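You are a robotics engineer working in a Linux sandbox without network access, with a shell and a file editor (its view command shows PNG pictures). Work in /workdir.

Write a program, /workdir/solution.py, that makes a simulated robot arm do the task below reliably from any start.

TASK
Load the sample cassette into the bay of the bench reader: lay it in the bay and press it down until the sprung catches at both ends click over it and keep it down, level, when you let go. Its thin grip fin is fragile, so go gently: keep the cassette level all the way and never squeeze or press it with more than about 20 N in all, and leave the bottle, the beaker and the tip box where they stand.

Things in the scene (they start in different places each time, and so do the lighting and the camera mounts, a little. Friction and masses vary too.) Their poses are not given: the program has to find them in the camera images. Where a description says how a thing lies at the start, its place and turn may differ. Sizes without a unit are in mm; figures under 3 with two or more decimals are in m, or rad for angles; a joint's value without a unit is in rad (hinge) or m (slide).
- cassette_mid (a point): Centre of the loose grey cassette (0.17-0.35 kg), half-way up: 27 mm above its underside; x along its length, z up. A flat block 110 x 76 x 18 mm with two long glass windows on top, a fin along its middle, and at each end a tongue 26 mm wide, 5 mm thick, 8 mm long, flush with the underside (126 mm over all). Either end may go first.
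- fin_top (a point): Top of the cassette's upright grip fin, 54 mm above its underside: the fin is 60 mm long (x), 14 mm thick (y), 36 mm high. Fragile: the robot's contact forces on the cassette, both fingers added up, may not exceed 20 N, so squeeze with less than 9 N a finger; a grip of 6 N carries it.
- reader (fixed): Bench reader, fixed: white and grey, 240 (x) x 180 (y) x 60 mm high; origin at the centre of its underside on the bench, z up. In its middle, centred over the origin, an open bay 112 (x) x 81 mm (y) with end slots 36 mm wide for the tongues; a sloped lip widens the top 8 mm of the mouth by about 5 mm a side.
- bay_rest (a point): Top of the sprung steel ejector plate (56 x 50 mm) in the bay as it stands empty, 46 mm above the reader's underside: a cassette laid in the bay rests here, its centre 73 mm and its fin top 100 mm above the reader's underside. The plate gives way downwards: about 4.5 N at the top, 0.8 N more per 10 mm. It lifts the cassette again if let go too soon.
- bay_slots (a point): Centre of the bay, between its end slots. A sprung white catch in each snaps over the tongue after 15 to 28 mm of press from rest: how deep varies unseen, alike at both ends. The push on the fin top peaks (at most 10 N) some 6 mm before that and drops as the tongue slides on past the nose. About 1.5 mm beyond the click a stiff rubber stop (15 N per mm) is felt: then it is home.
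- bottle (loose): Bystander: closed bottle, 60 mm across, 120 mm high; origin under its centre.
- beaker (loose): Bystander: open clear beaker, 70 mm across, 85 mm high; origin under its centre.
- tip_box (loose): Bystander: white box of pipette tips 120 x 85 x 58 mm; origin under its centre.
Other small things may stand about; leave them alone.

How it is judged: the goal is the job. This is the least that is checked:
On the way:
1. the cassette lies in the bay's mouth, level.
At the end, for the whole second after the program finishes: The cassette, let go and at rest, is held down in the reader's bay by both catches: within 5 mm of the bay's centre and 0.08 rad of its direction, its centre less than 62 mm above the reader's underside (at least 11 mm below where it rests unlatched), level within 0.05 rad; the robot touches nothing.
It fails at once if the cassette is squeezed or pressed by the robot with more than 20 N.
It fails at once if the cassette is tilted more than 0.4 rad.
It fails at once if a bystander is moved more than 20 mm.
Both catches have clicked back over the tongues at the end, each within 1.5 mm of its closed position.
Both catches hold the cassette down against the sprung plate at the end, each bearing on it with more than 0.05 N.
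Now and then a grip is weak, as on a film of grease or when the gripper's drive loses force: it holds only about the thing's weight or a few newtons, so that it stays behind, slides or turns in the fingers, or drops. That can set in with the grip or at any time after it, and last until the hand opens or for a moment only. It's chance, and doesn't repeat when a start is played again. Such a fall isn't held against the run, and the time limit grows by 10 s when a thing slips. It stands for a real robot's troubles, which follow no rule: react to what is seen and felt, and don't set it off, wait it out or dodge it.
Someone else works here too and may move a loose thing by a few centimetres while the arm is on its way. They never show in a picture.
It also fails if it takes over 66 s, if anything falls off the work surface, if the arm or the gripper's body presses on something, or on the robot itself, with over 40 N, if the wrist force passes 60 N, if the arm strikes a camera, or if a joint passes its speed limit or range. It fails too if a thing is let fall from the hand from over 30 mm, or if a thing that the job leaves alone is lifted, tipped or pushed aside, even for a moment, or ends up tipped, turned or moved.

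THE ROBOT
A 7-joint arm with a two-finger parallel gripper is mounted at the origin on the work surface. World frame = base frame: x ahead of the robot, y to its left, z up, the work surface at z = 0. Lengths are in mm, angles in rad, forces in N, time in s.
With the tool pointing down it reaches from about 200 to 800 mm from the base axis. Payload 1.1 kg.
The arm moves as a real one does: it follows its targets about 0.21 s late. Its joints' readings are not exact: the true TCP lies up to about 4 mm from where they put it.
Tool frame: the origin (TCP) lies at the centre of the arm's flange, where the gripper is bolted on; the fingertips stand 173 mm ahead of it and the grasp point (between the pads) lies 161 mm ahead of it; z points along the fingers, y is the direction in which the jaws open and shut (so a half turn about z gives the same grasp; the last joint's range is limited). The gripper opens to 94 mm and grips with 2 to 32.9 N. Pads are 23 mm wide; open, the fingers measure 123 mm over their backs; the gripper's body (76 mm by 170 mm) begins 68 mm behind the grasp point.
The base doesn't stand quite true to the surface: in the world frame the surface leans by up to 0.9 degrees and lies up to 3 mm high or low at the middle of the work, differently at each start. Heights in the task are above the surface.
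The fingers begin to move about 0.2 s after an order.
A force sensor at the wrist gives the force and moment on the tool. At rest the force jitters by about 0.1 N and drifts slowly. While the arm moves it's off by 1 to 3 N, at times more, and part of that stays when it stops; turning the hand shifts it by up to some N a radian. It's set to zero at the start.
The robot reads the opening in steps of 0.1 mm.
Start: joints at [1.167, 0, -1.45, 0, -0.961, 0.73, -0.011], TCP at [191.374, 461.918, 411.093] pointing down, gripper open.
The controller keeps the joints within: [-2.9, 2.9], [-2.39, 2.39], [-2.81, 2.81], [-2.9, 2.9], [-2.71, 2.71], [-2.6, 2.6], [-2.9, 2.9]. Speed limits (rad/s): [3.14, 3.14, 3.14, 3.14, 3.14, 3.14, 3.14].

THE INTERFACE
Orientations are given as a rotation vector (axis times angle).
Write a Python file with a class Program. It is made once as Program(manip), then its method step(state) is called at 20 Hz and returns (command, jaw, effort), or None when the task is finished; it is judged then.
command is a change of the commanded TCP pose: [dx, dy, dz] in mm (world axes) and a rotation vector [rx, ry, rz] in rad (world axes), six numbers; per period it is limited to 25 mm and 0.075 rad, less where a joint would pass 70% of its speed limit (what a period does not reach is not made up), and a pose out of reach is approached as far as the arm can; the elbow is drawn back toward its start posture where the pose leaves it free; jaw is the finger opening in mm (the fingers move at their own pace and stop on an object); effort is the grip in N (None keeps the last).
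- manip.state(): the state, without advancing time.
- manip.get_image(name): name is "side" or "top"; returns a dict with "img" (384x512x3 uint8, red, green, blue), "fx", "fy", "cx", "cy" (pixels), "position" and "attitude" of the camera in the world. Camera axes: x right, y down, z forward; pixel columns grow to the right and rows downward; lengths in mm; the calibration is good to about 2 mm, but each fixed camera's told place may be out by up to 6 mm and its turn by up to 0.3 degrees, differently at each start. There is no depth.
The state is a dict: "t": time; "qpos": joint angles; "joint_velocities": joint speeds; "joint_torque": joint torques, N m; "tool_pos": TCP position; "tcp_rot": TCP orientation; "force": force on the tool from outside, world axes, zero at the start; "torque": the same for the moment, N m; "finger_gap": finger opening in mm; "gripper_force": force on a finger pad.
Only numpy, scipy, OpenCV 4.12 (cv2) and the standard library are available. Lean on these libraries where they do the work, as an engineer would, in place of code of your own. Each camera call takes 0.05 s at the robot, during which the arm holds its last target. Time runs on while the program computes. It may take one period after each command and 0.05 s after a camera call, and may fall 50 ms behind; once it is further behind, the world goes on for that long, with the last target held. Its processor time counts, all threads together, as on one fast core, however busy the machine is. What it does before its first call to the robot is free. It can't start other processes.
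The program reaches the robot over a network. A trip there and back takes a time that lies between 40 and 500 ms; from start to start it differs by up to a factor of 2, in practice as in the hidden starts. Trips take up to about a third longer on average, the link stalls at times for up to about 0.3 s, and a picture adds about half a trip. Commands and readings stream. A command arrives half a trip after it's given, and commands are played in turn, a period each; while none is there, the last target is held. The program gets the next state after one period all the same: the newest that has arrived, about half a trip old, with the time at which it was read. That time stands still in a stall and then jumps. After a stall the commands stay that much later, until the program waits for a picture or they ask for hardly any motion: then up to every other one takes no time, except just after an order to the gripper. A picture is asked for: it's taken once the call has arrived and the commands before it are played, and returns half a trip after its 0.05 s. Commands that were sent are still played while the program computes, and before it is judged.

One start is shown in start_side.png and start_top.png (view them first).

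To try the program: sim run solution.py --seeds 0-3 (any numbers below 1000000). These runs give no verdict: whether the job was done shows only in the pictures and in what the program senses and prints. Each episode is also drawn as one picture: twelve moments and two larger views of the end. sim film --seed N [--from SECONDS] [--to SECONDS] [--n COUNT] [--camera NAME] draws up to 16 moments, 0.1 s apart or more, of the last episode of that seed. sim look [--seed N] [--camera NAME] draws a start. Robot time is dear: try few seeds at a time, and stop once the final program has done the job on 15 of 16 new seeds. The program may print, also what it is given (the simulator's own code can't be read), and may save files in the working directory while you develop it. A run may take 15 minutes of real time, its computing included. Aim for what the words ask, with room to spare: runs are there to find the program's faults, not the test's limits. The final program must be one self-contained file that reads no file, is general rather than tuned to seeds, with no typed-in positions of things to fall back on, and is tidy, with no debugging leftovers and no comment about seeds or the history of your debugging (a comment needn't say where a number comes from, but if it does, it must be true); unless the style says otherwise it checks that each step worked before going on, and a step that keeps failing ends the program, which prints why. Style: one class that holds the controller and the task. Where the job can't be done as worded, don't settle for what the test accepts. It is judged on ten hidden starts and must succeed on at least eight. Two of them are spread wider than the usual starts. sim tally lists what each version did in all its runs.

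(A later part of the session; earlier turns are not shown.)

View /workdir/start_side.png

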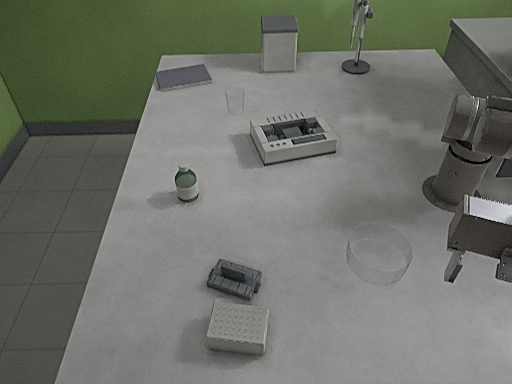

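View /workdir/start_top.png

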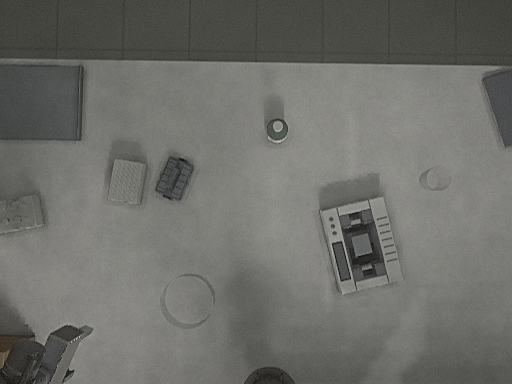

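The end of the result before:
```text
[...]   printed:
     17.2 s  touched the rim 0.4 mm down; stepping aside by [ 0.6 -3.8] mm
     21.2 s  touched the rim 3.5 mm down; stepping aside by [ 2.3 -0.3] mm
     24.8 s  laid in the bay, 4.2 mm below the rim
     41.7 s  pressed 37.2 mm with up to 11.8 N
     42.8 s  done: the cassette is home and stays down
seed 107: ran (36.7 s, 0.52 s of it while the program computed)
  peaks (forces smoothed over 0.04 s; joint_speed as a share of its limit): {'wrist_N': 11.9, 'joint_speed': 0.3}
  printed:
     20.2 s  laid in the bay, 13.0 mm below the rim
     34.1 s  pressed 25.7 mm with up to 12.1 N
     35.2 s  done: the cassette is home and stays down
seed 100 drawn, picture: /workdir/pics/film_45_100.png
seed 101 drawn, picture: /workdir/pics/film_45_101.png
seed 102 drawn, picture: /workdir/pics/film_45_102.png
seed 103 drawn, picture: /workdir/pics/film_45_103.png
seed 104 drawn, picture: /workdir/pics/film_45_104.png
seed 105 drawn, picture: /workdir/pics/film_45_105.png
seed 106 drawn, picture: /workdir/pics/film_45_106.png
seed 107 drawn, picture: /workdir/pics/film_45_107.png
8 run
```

```bash
cd /workdir; sim film --seed 106 --from 15.5 --to 28 --n 12 --camera side; sim film --seed 103 --from 18.5 --to 21.5 --n 8 --camera side
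```

View /workdir/pics/film_45_106.png

View /workdir/pics/film_45_103.png

```text
picture: /workdir/pics/part_1_106.png
picture: /workdir/pics/part_2_103.png
```

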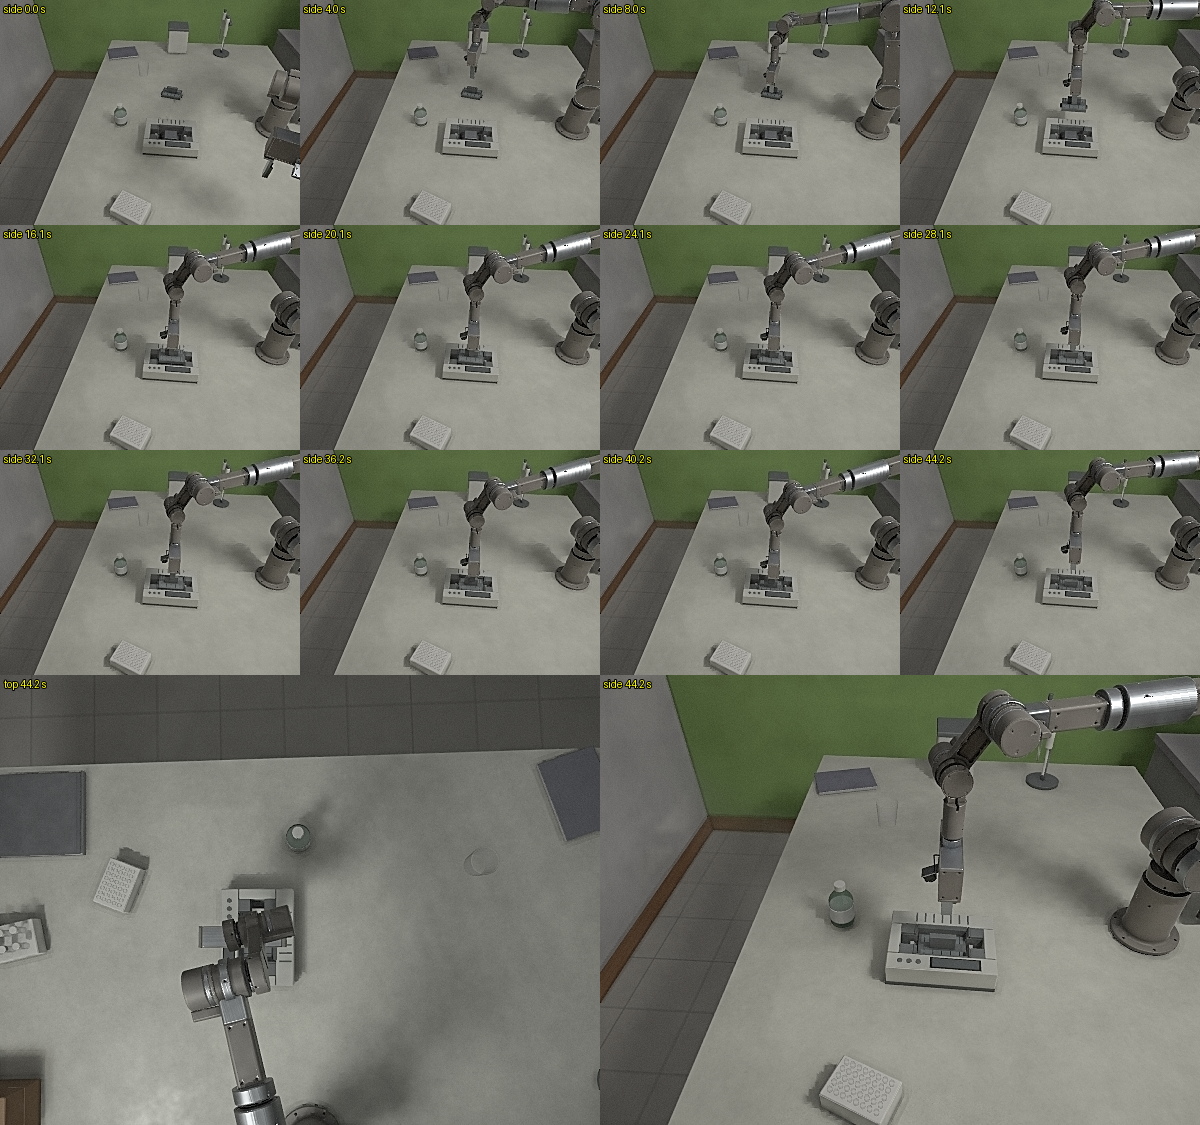

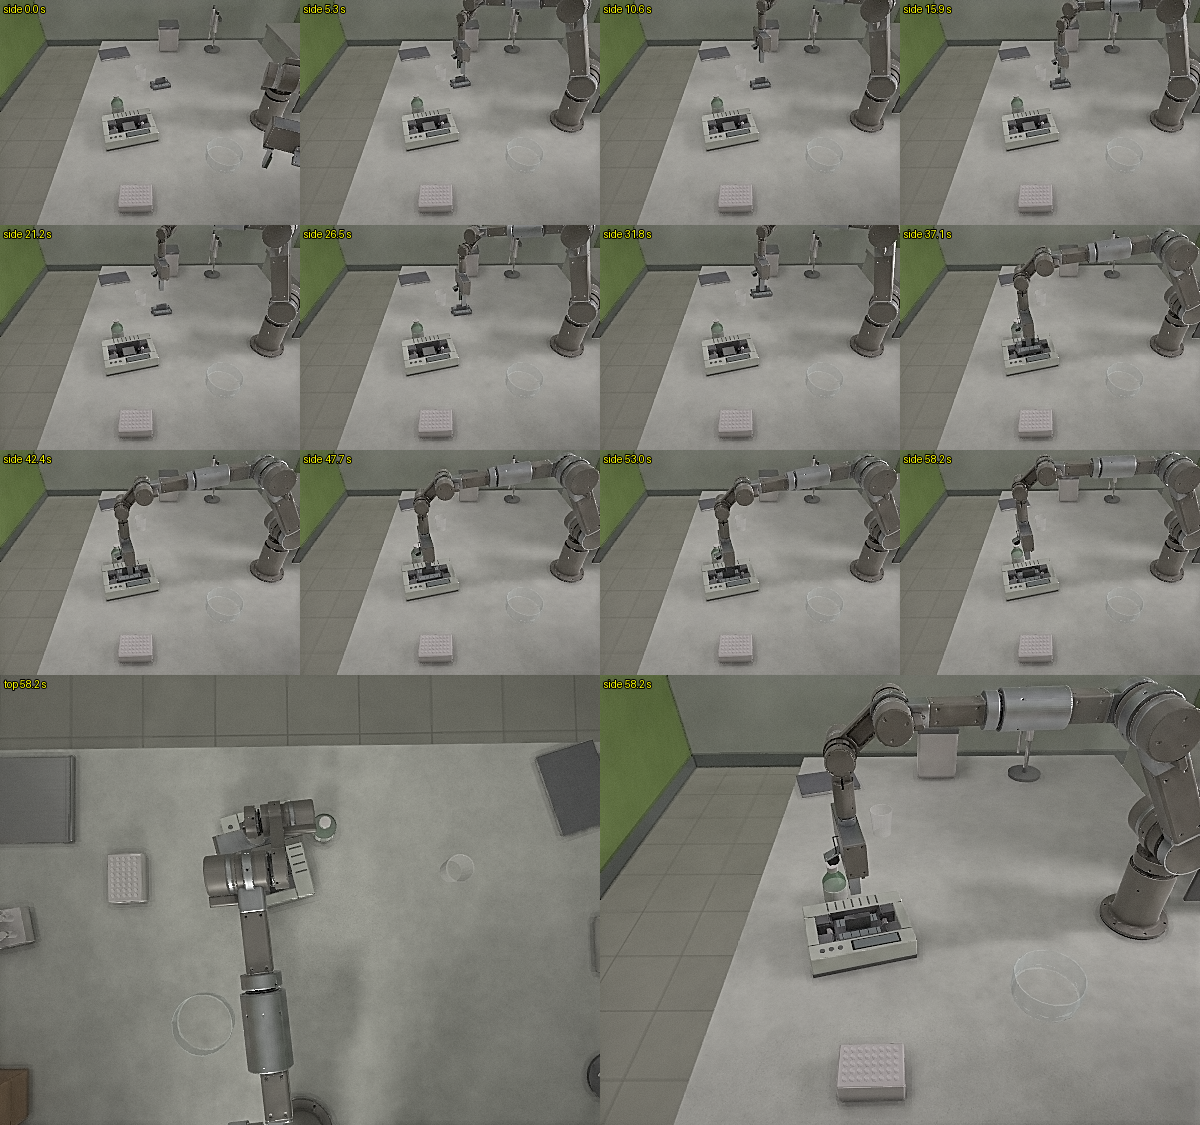

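```bash
cd /workdir; cat solution.py devtail.py > dev.py; sim run dev.py --seeds 106 | tee out.txt; python3 show.py $(grep -o 'logs/[0-9]*' out.txt | cut -d/ -f2) 6 34
```

View /workdir/a.png

View /workdir/b.png

```text
seed 106: ran (43.99 s, 0.32 s of it while the program computed)
  peaks (forces smoothed over 0.04 s; joint_speed as a share of its limit): {'wrist_N': 11.69, 'joint_speed': 0.38}
  printed:
      0.3 s    cal bay [503.625 114.494  59.753] [ 494.521 -245.424   17.591] 0.6
      4.0 s    spot [ 496.909 -241.571   18.      -0.254    0.   ] d[ 0.502 -0.126  0.     0.008  0.   ] 0.56
      5.5 s    spot [ 496.618 -241.644   18.      -0.255    0.   ] d[-0.291 -0.073  0.    -0.001  0.   ] 0.57
      8.5 s    spot [ 497.402 -239.825   18.      -0.262    0.   ] d[ 0.784  1.819  0.    -0.007  0.   ] 0.57
      8.5 s    cal bay [503.428 113.415  59.632] [ -0.191   0.    -23.949] 0.7
      8.5 s    cal bay [503.428 113.415  59.632] [ -0.191   0.    -23.949] 0.7
    logs/485473.pkl
     12.2 s    spot [496.459  22.522 152.213   3.114   0.022] d[-2.712 -3.558  0.     0.     0.022] 0.57
     12.2 s    cal bay [503.733 113.706  59.555] [  1.583   0.    -23.846] 2.1
     18.0 s    touch (np.float64(4.399551696403108), array([-0.75,  4.3 ,  4.25]), array([759.326, 100.426,  64.156]))
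     18.0 s  touched the rim 4.4 mm down; stepping aside by [ 0.4 -3.2] mm
     21.9 s    touch (np.float64(7.764588043001055), array([-3.922,  0.533,  4.942]), array([ 61.206, 649.795,  47.063]))
     21.9 s  touched the rim 7.8 mm down; stepping aside by [ 1.  -0.2] mm
     25.4 s    touch (np.float64(8.369346612868355), array([-2.327,  0.037,  5.432]), array([-35.368, 479.548, -45.165]))
     25.4 s  laid in the bay, 8.4 mm below the rim
     25.9 s    lay shift [ 1.47  -3.806 45.532] F [ 1.524 -0.957  0.273]
     41.5 s  pressed 33.5 mm with up to 12.2 N
     42.6 s  done: the cassette is home and stays down
seed 106 drawn, picture: /workdir/pics/film_46_106.png
1 run
```

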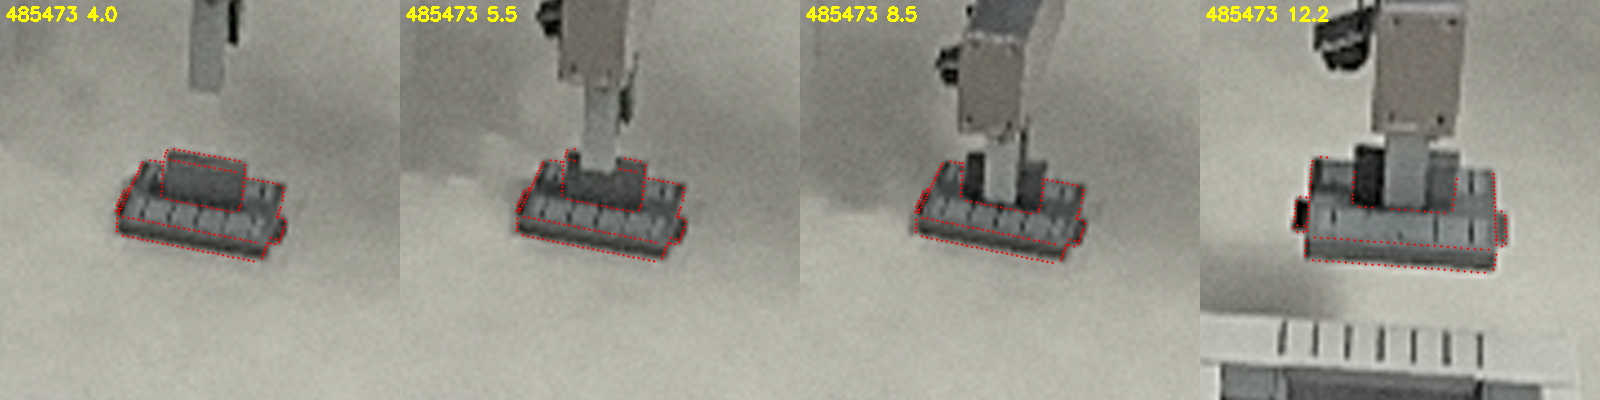

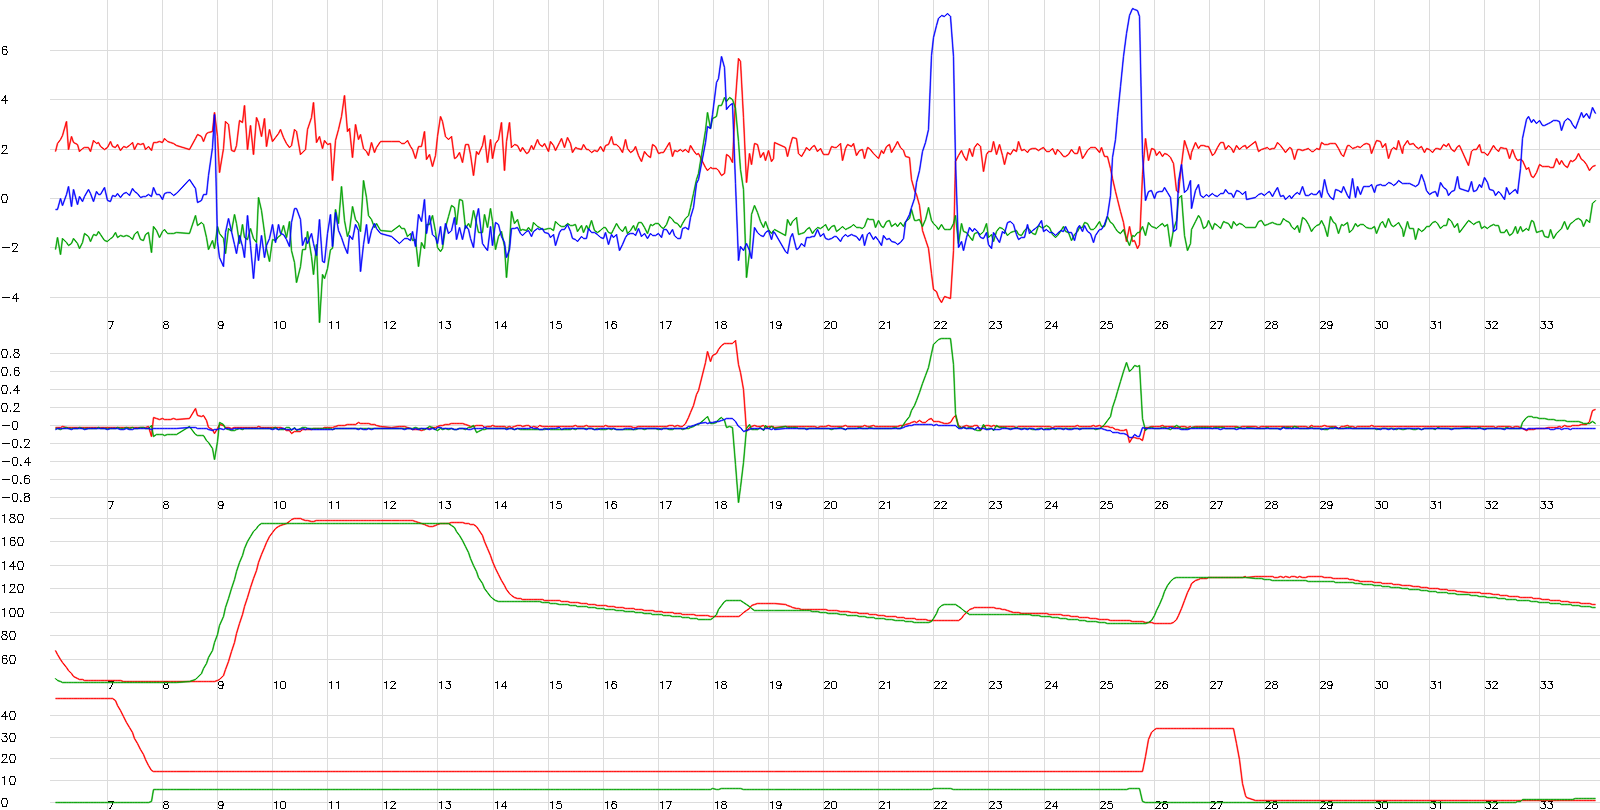

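```bash
cd /workdir; md5sum solution.py; sim run solution.py --seeds 108-115 | tee out2.txt; python3 - <<'E'
import cv2,glob,numpy as np,re,os
T=[]
for s in range(100,116):
    fs=sorted(glob.glob(f'pics/film_*_{s}.png'),key=os.path.getmtime);f=fs[0] if s==106 else fs[-1]
    im=cv2.imread(f)[675:,600:];c=cv2.resize(im[110:400,130:460],(462,406),interpolation=cv2.INTER_CUBIC)
    cv2.putText(c,str(s),(5,25),0,.8,(0,255,255),2);T.append(c)
cv2.imwrite('a.png',np.vstack([np.hstack(T[i:i+4]) for i in range(0,16,4)]))
E
sim tally | tail -4
```

View /workdir/a.png

```text
cf6a826c88ed1d3884aaeb40e30452c5  solution.py
seed 108: ran (35.18 s, 0.29 s of it while the program computed)
  peaks (forces smoothed over 0.04 s; joint_speed as a share of its limit): {'wrist_N': 12.98, 'joint_speed': 0.28}; upsets: ['cassette was moved 27 mm at 1.9 s']
  printed:
      3.0 s  the cassette has been moved
     19.9 s  laid in the bay, 14.9 mm below the rim
     32.7 s  pressed 21.0 mm with up to 12.9 N
     33.8 s  done: the cassette is home and stays down
seed 109: ran (35.23 s, 0.45 s of it while the program computed)
  peaks (forces smoothed over 0.04 s; joint_speed as a share of its limit): {'wrist_N': 11.26, 'joint_speed': 0.32}
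  printed:
     20.3 s  laid in the bay, 14.6 mm below the rim
     32.7 s  pressed 19.8 mm with up to 11.7 N
     33.8 s  done: the cassette is home and stays down
seed 110: ran (47.45 s, 0.29 s of it while the program computed)
  peaks (forces smoothed over 0.04 s; joint_speed as a share of its limit): {'wrist_N': 13.2, 'joint_speed': 0.39}
  printed:
     18.6 s  touched the rim 2.6 mm down; stepping aside by [ 0.6 -3.8] mm
     22.9 s  touched the rim 6.9 mm down; stepping aside by [-1.2  0.1] mm
     25.5 s  touched the rim 3.6 mm down; stepping aside by [ 2.2 -0.1] mm
     29.5 s  laid in the bay, 5.7 mm below the rim
     44.9 s  pressed 34.1 mm with up to 13.5 N
     46.0 s  done: the cassette is home and stays down
seed 111: ran (42.33 s, 0.26 s of it while the program computed)
  peaks (forces smoothed over 0.04 s; joint_speed as a share of its limit): {'wrist_N': 12.17, 'joint_speed': 0.25}
  printed:
     19.2 s  touched the rim 8.8 mm down; stepping aside by [-0.9 -0.1] mm
     22.1 s  touched the rim 5.8 mm down; stepping aside by [ 1.5 -0.6] mm
     26.0 s  laid in the bay, 7.7 mm below the rim
     39.8 s  pressed 22.2 mm with up to 12.4 N
     40.9 s  done: the cassette is home and stays down
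seed 112: ran (39.68 s, 0.26 s of it while the program computed)
  peaks (forces smoothed over 0.04 s; joint_speed as a share of its limit): {'wrist_N': 12.66, 'joint_speed': 0.22}
  printed:
     18.7 s  touched the rim 6.3 mm down; stepping aside by [-0.6  2.1] mm
     23.4 s  laid in the bay, 12.7 mm below the rim
     37.2 s  pressed 23.3 mm with up to 13.2 N
     38.3 s  done: the cassette is home and stays down
seed 113: ran (36.05 s, 0.35 s of it while the program computed)
  peaks (forces smoothed over 0.04 s; joint_speed as a share of its limit): {'wrist_N': 11.98, 'joint_speed': 0.27}
  printed:
     20.4 s  laid in the bay, 12.9 mm below the rim
     33.5 s  pressed 19.8 mm with up to 11.9 N
     34.6 s  done: the cassette is home and stays down
seed 114: ran (37.33 s, 0.46 s of it while the program computed)
  peaks (forces smoothed over 0.04 s; joint_speed as a share of its limit): {'wrist_N': 11.33, 'joint_speed': 0.31}
  printed:
     19.4 s  laid in the bay, 14.0 mm below the rim
     34.8 s  pressed 30.7 mm with up to 11.7 N
     35.9 s  done: the cassette is home and stays down
seed 115: ran (38.22 s, 0.29 s of it while the program computed)
  peaks (forces smoothed over 0.04 s; joint_speed as a share of its limit): {'wrist_N': 12.19, 'joint_speed': 0.32}
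  printed:
     21.3 s  laid in the bay, 13.2 mm below the rim
     35.7 s  pressed 27.3 mm with up to 12.3 N
     36.8 s  done: the cassette is home and stays down
seed 108 drawn, picture: /workdir/pics/film_54_108.png
seed 109 drawn, picture: /workdir/pics/film_54_109.png
seed 110 drawn, picture: /workdir/pics/film_54_110.png
seed 111 drawn, picture: /workdir/pics/film_54_111.png
seed 112 drawn, picture: /workdir/pics/film_54_112.png
seed 113 drawn, picture: /workdir/pics/film_54_113.png
seed 114 drawn, picture: /workdir/pics/film_54_114.png
seed 115 drawn, picture: /workdir/pics/film_54_115.png
8 run
version 9, exp.py: 1 runs, on seeds 20; peak wrist force 11 N, highest fall 71 mm, largest shift of a thing to be left alone 0 mm
version 10, exp.py: 1 runs, on seeds 21; peak wrist force 4 N, highest fall 92 mm, largest shift of a thing to be left alone 0 mm
version 11, solution.py as it stands: 16 runs, on seeds 100-115; peak wrist force 13 N, highest fall 26 mm, largest shift of a thing to be left alone 0 mm
version 12, dev.py: 1 runs, on seeds 106; peak wrist force 12 N, highest fall 0 mm, largest shift of a thing to be left alone 0 mm
```

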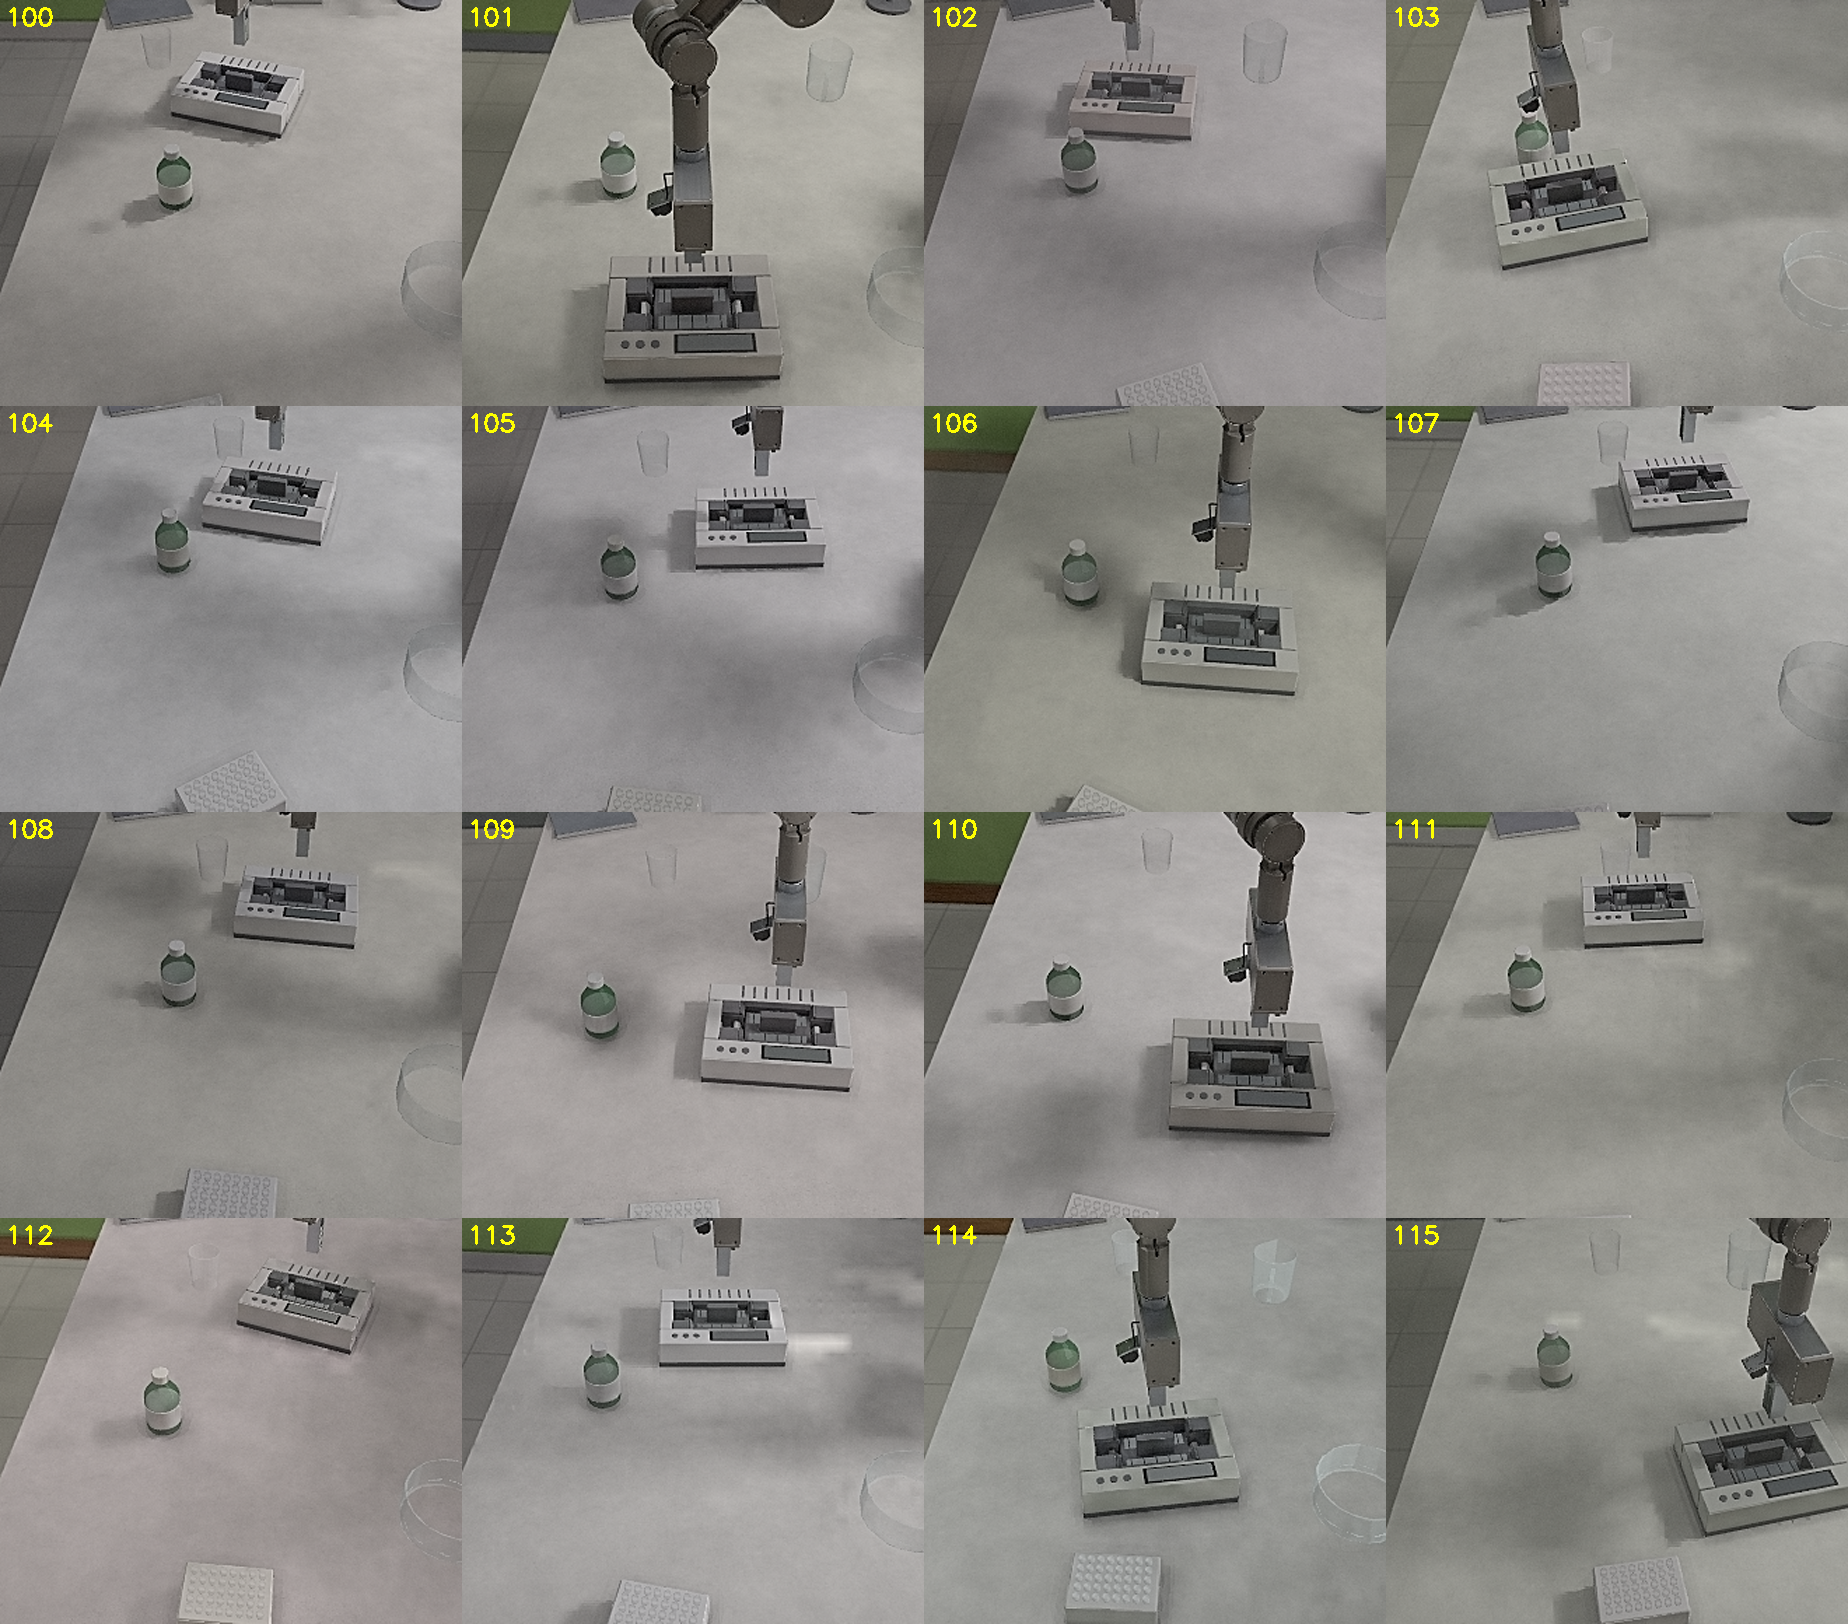

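```bash
cd /workdir; sim film --seed 103 --from 9.5 --to 10.3 --n 8 --camera side; sim film --seed 103 --from 19.9 --to 20.7 --n 8 --camera side; python3 - <<'E'
import cv2,glob,os,numpy as np
fs=sorted(glob.glob('pics/part_*_103.png'),key=os.path.getmtime)[-2:]
I=[cv2.imread(f) for f in fs];print([i.shape for i in I])
cv2.imwrite('a.png',np.vstack(I))
E
sim tally
```

View /workdir/a.png

```text
picture: /workdir/pics/part_3_103.png
picture: /workdir/pics/part_4_103.png
[(900, 1200, 3), (900, 1200, 3)]
version 1, probe.py: 8 runs, on seeds 0-7; peak wrist force 0 N, highest fall 0 mm, largest shift of a thing to be left alone 0 mm
version 2, dev.py: 2 runs, on seeds 0-1; peak wrist force 17 N, highest fall 2 mm, largest shift of a thing to be left alone 0 mm
version 3, dev.py: 5 runs, on seeds 1-5; peak wrist force 21 N, highest fall 0 mm, largest shift of a thing to be left alone 0 mm
version 4, dev.py: 6 runs, on seeds 4-9; peak wrist force 14 N, highest fall 1 mm, largest shift of a thing to be left alone 0 mm
version 5, exp.py: 1 runs, on seeds 4; peak wrist force 4 N, highest fall 0 mm, largest shift of a thing to be left alone 0 mm
version 6, dev.py: 6 runs, on seeds 10-15; peak wrist force 14 N, highest fall 0 mm, largest shift of a thing to be left alone 0 mm
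version 7, dev.py: 6 runs, on seeds 4,13,15-18; peak wrist force 12 N, highest fall 0 mm, largest shift of a thing to be left alone 0 mm
version 8, exp.py: 1 runs, on seeds 19; peak wrist force 12 N, highest fall 13 mm, largest shift of a thing to be left alone 0 mm
version 9, exp.py: 1 runs, on seeds 20; peak wrist force 11 N, highest fall 71 mm, largest shift of a thing to be left alone 0 mm
version 10, exp.py: 1 runs, on seeds 21; peak wrist force 4 N, highest fall 92 mm, largest shift of a thing to be left alone 0 mm
version 11, solution.py as it stands: 16 runs, on seeds 100-115; peak wrist force 13 N, highest fall 26 mm, largest shift of a thing to be left alone 0 mm
version 12, dev.py: 1 runs, on seeds 106; peak wrist force 12 N, highest fall 0 mm, largest shift of a thing to be left alone 0 mm
```

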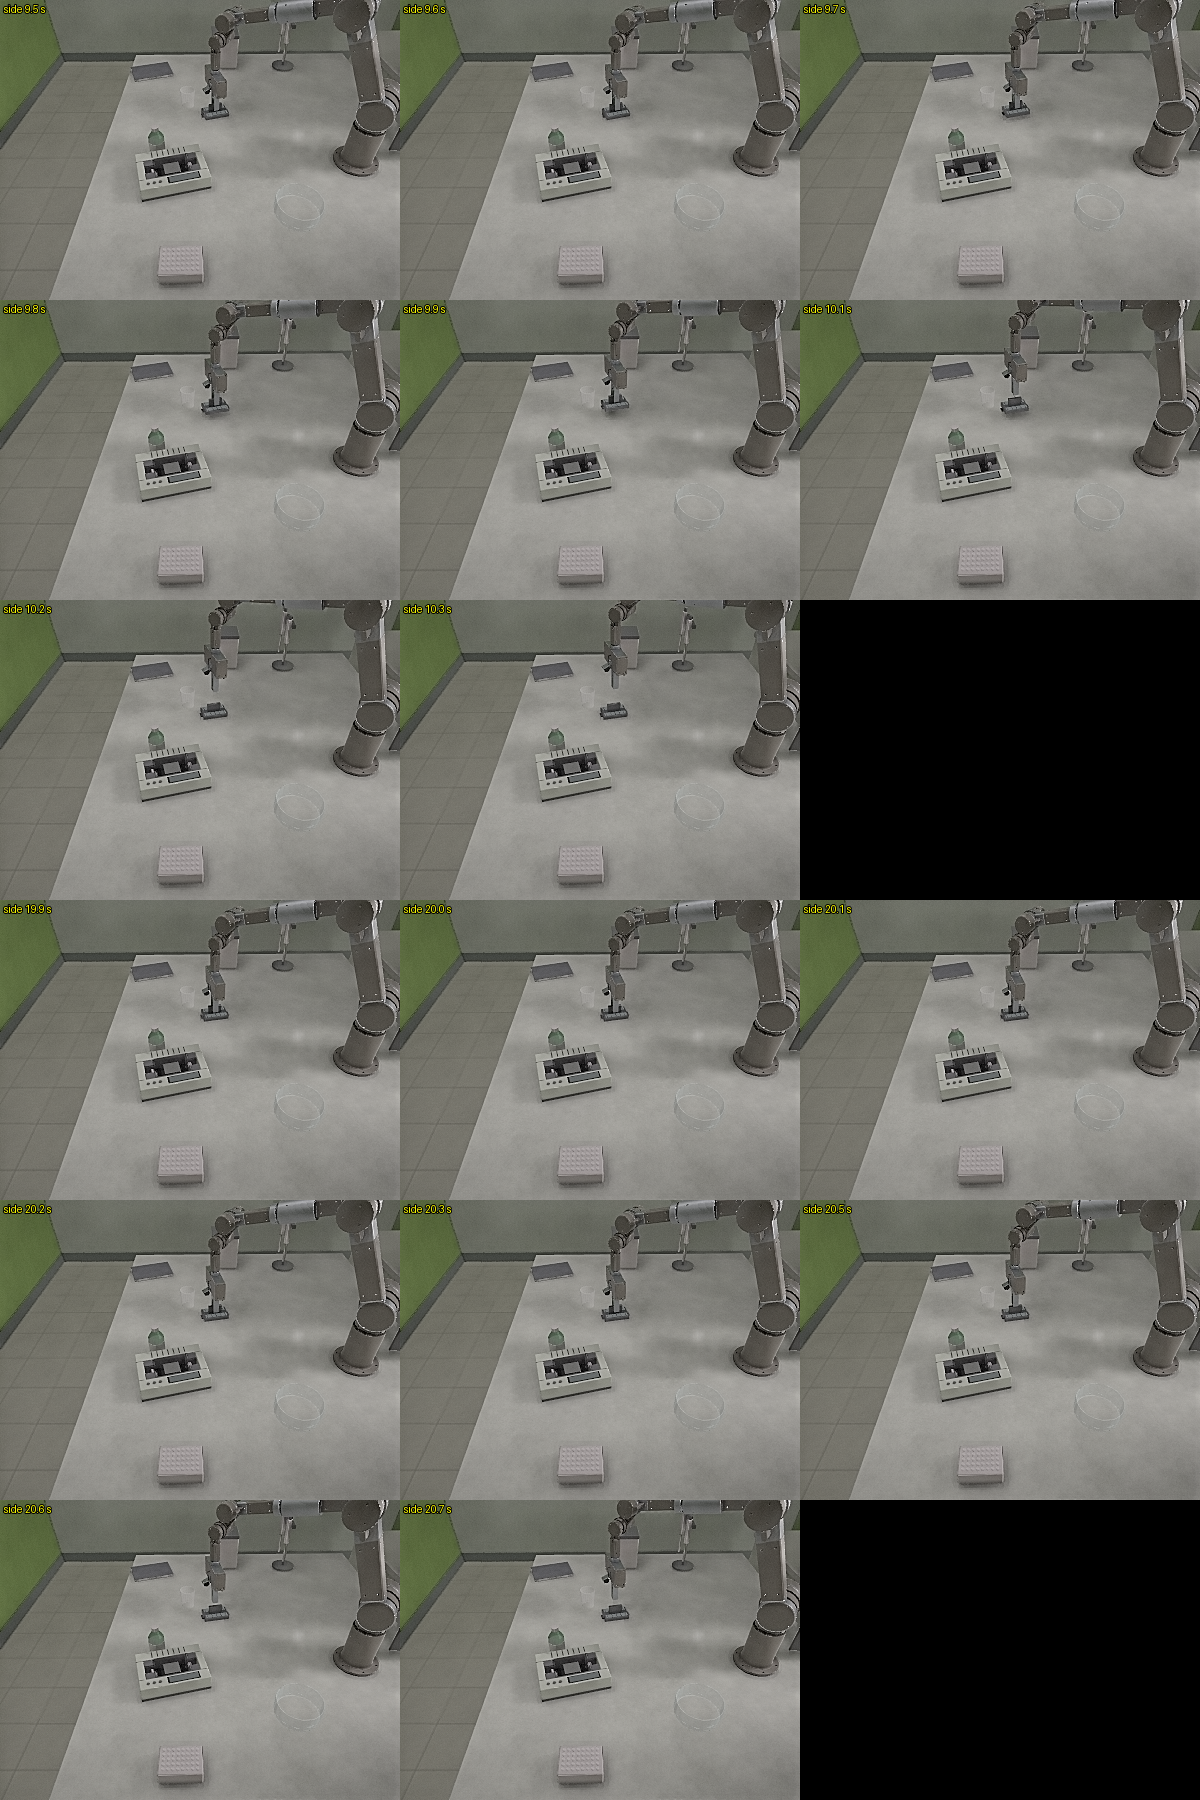

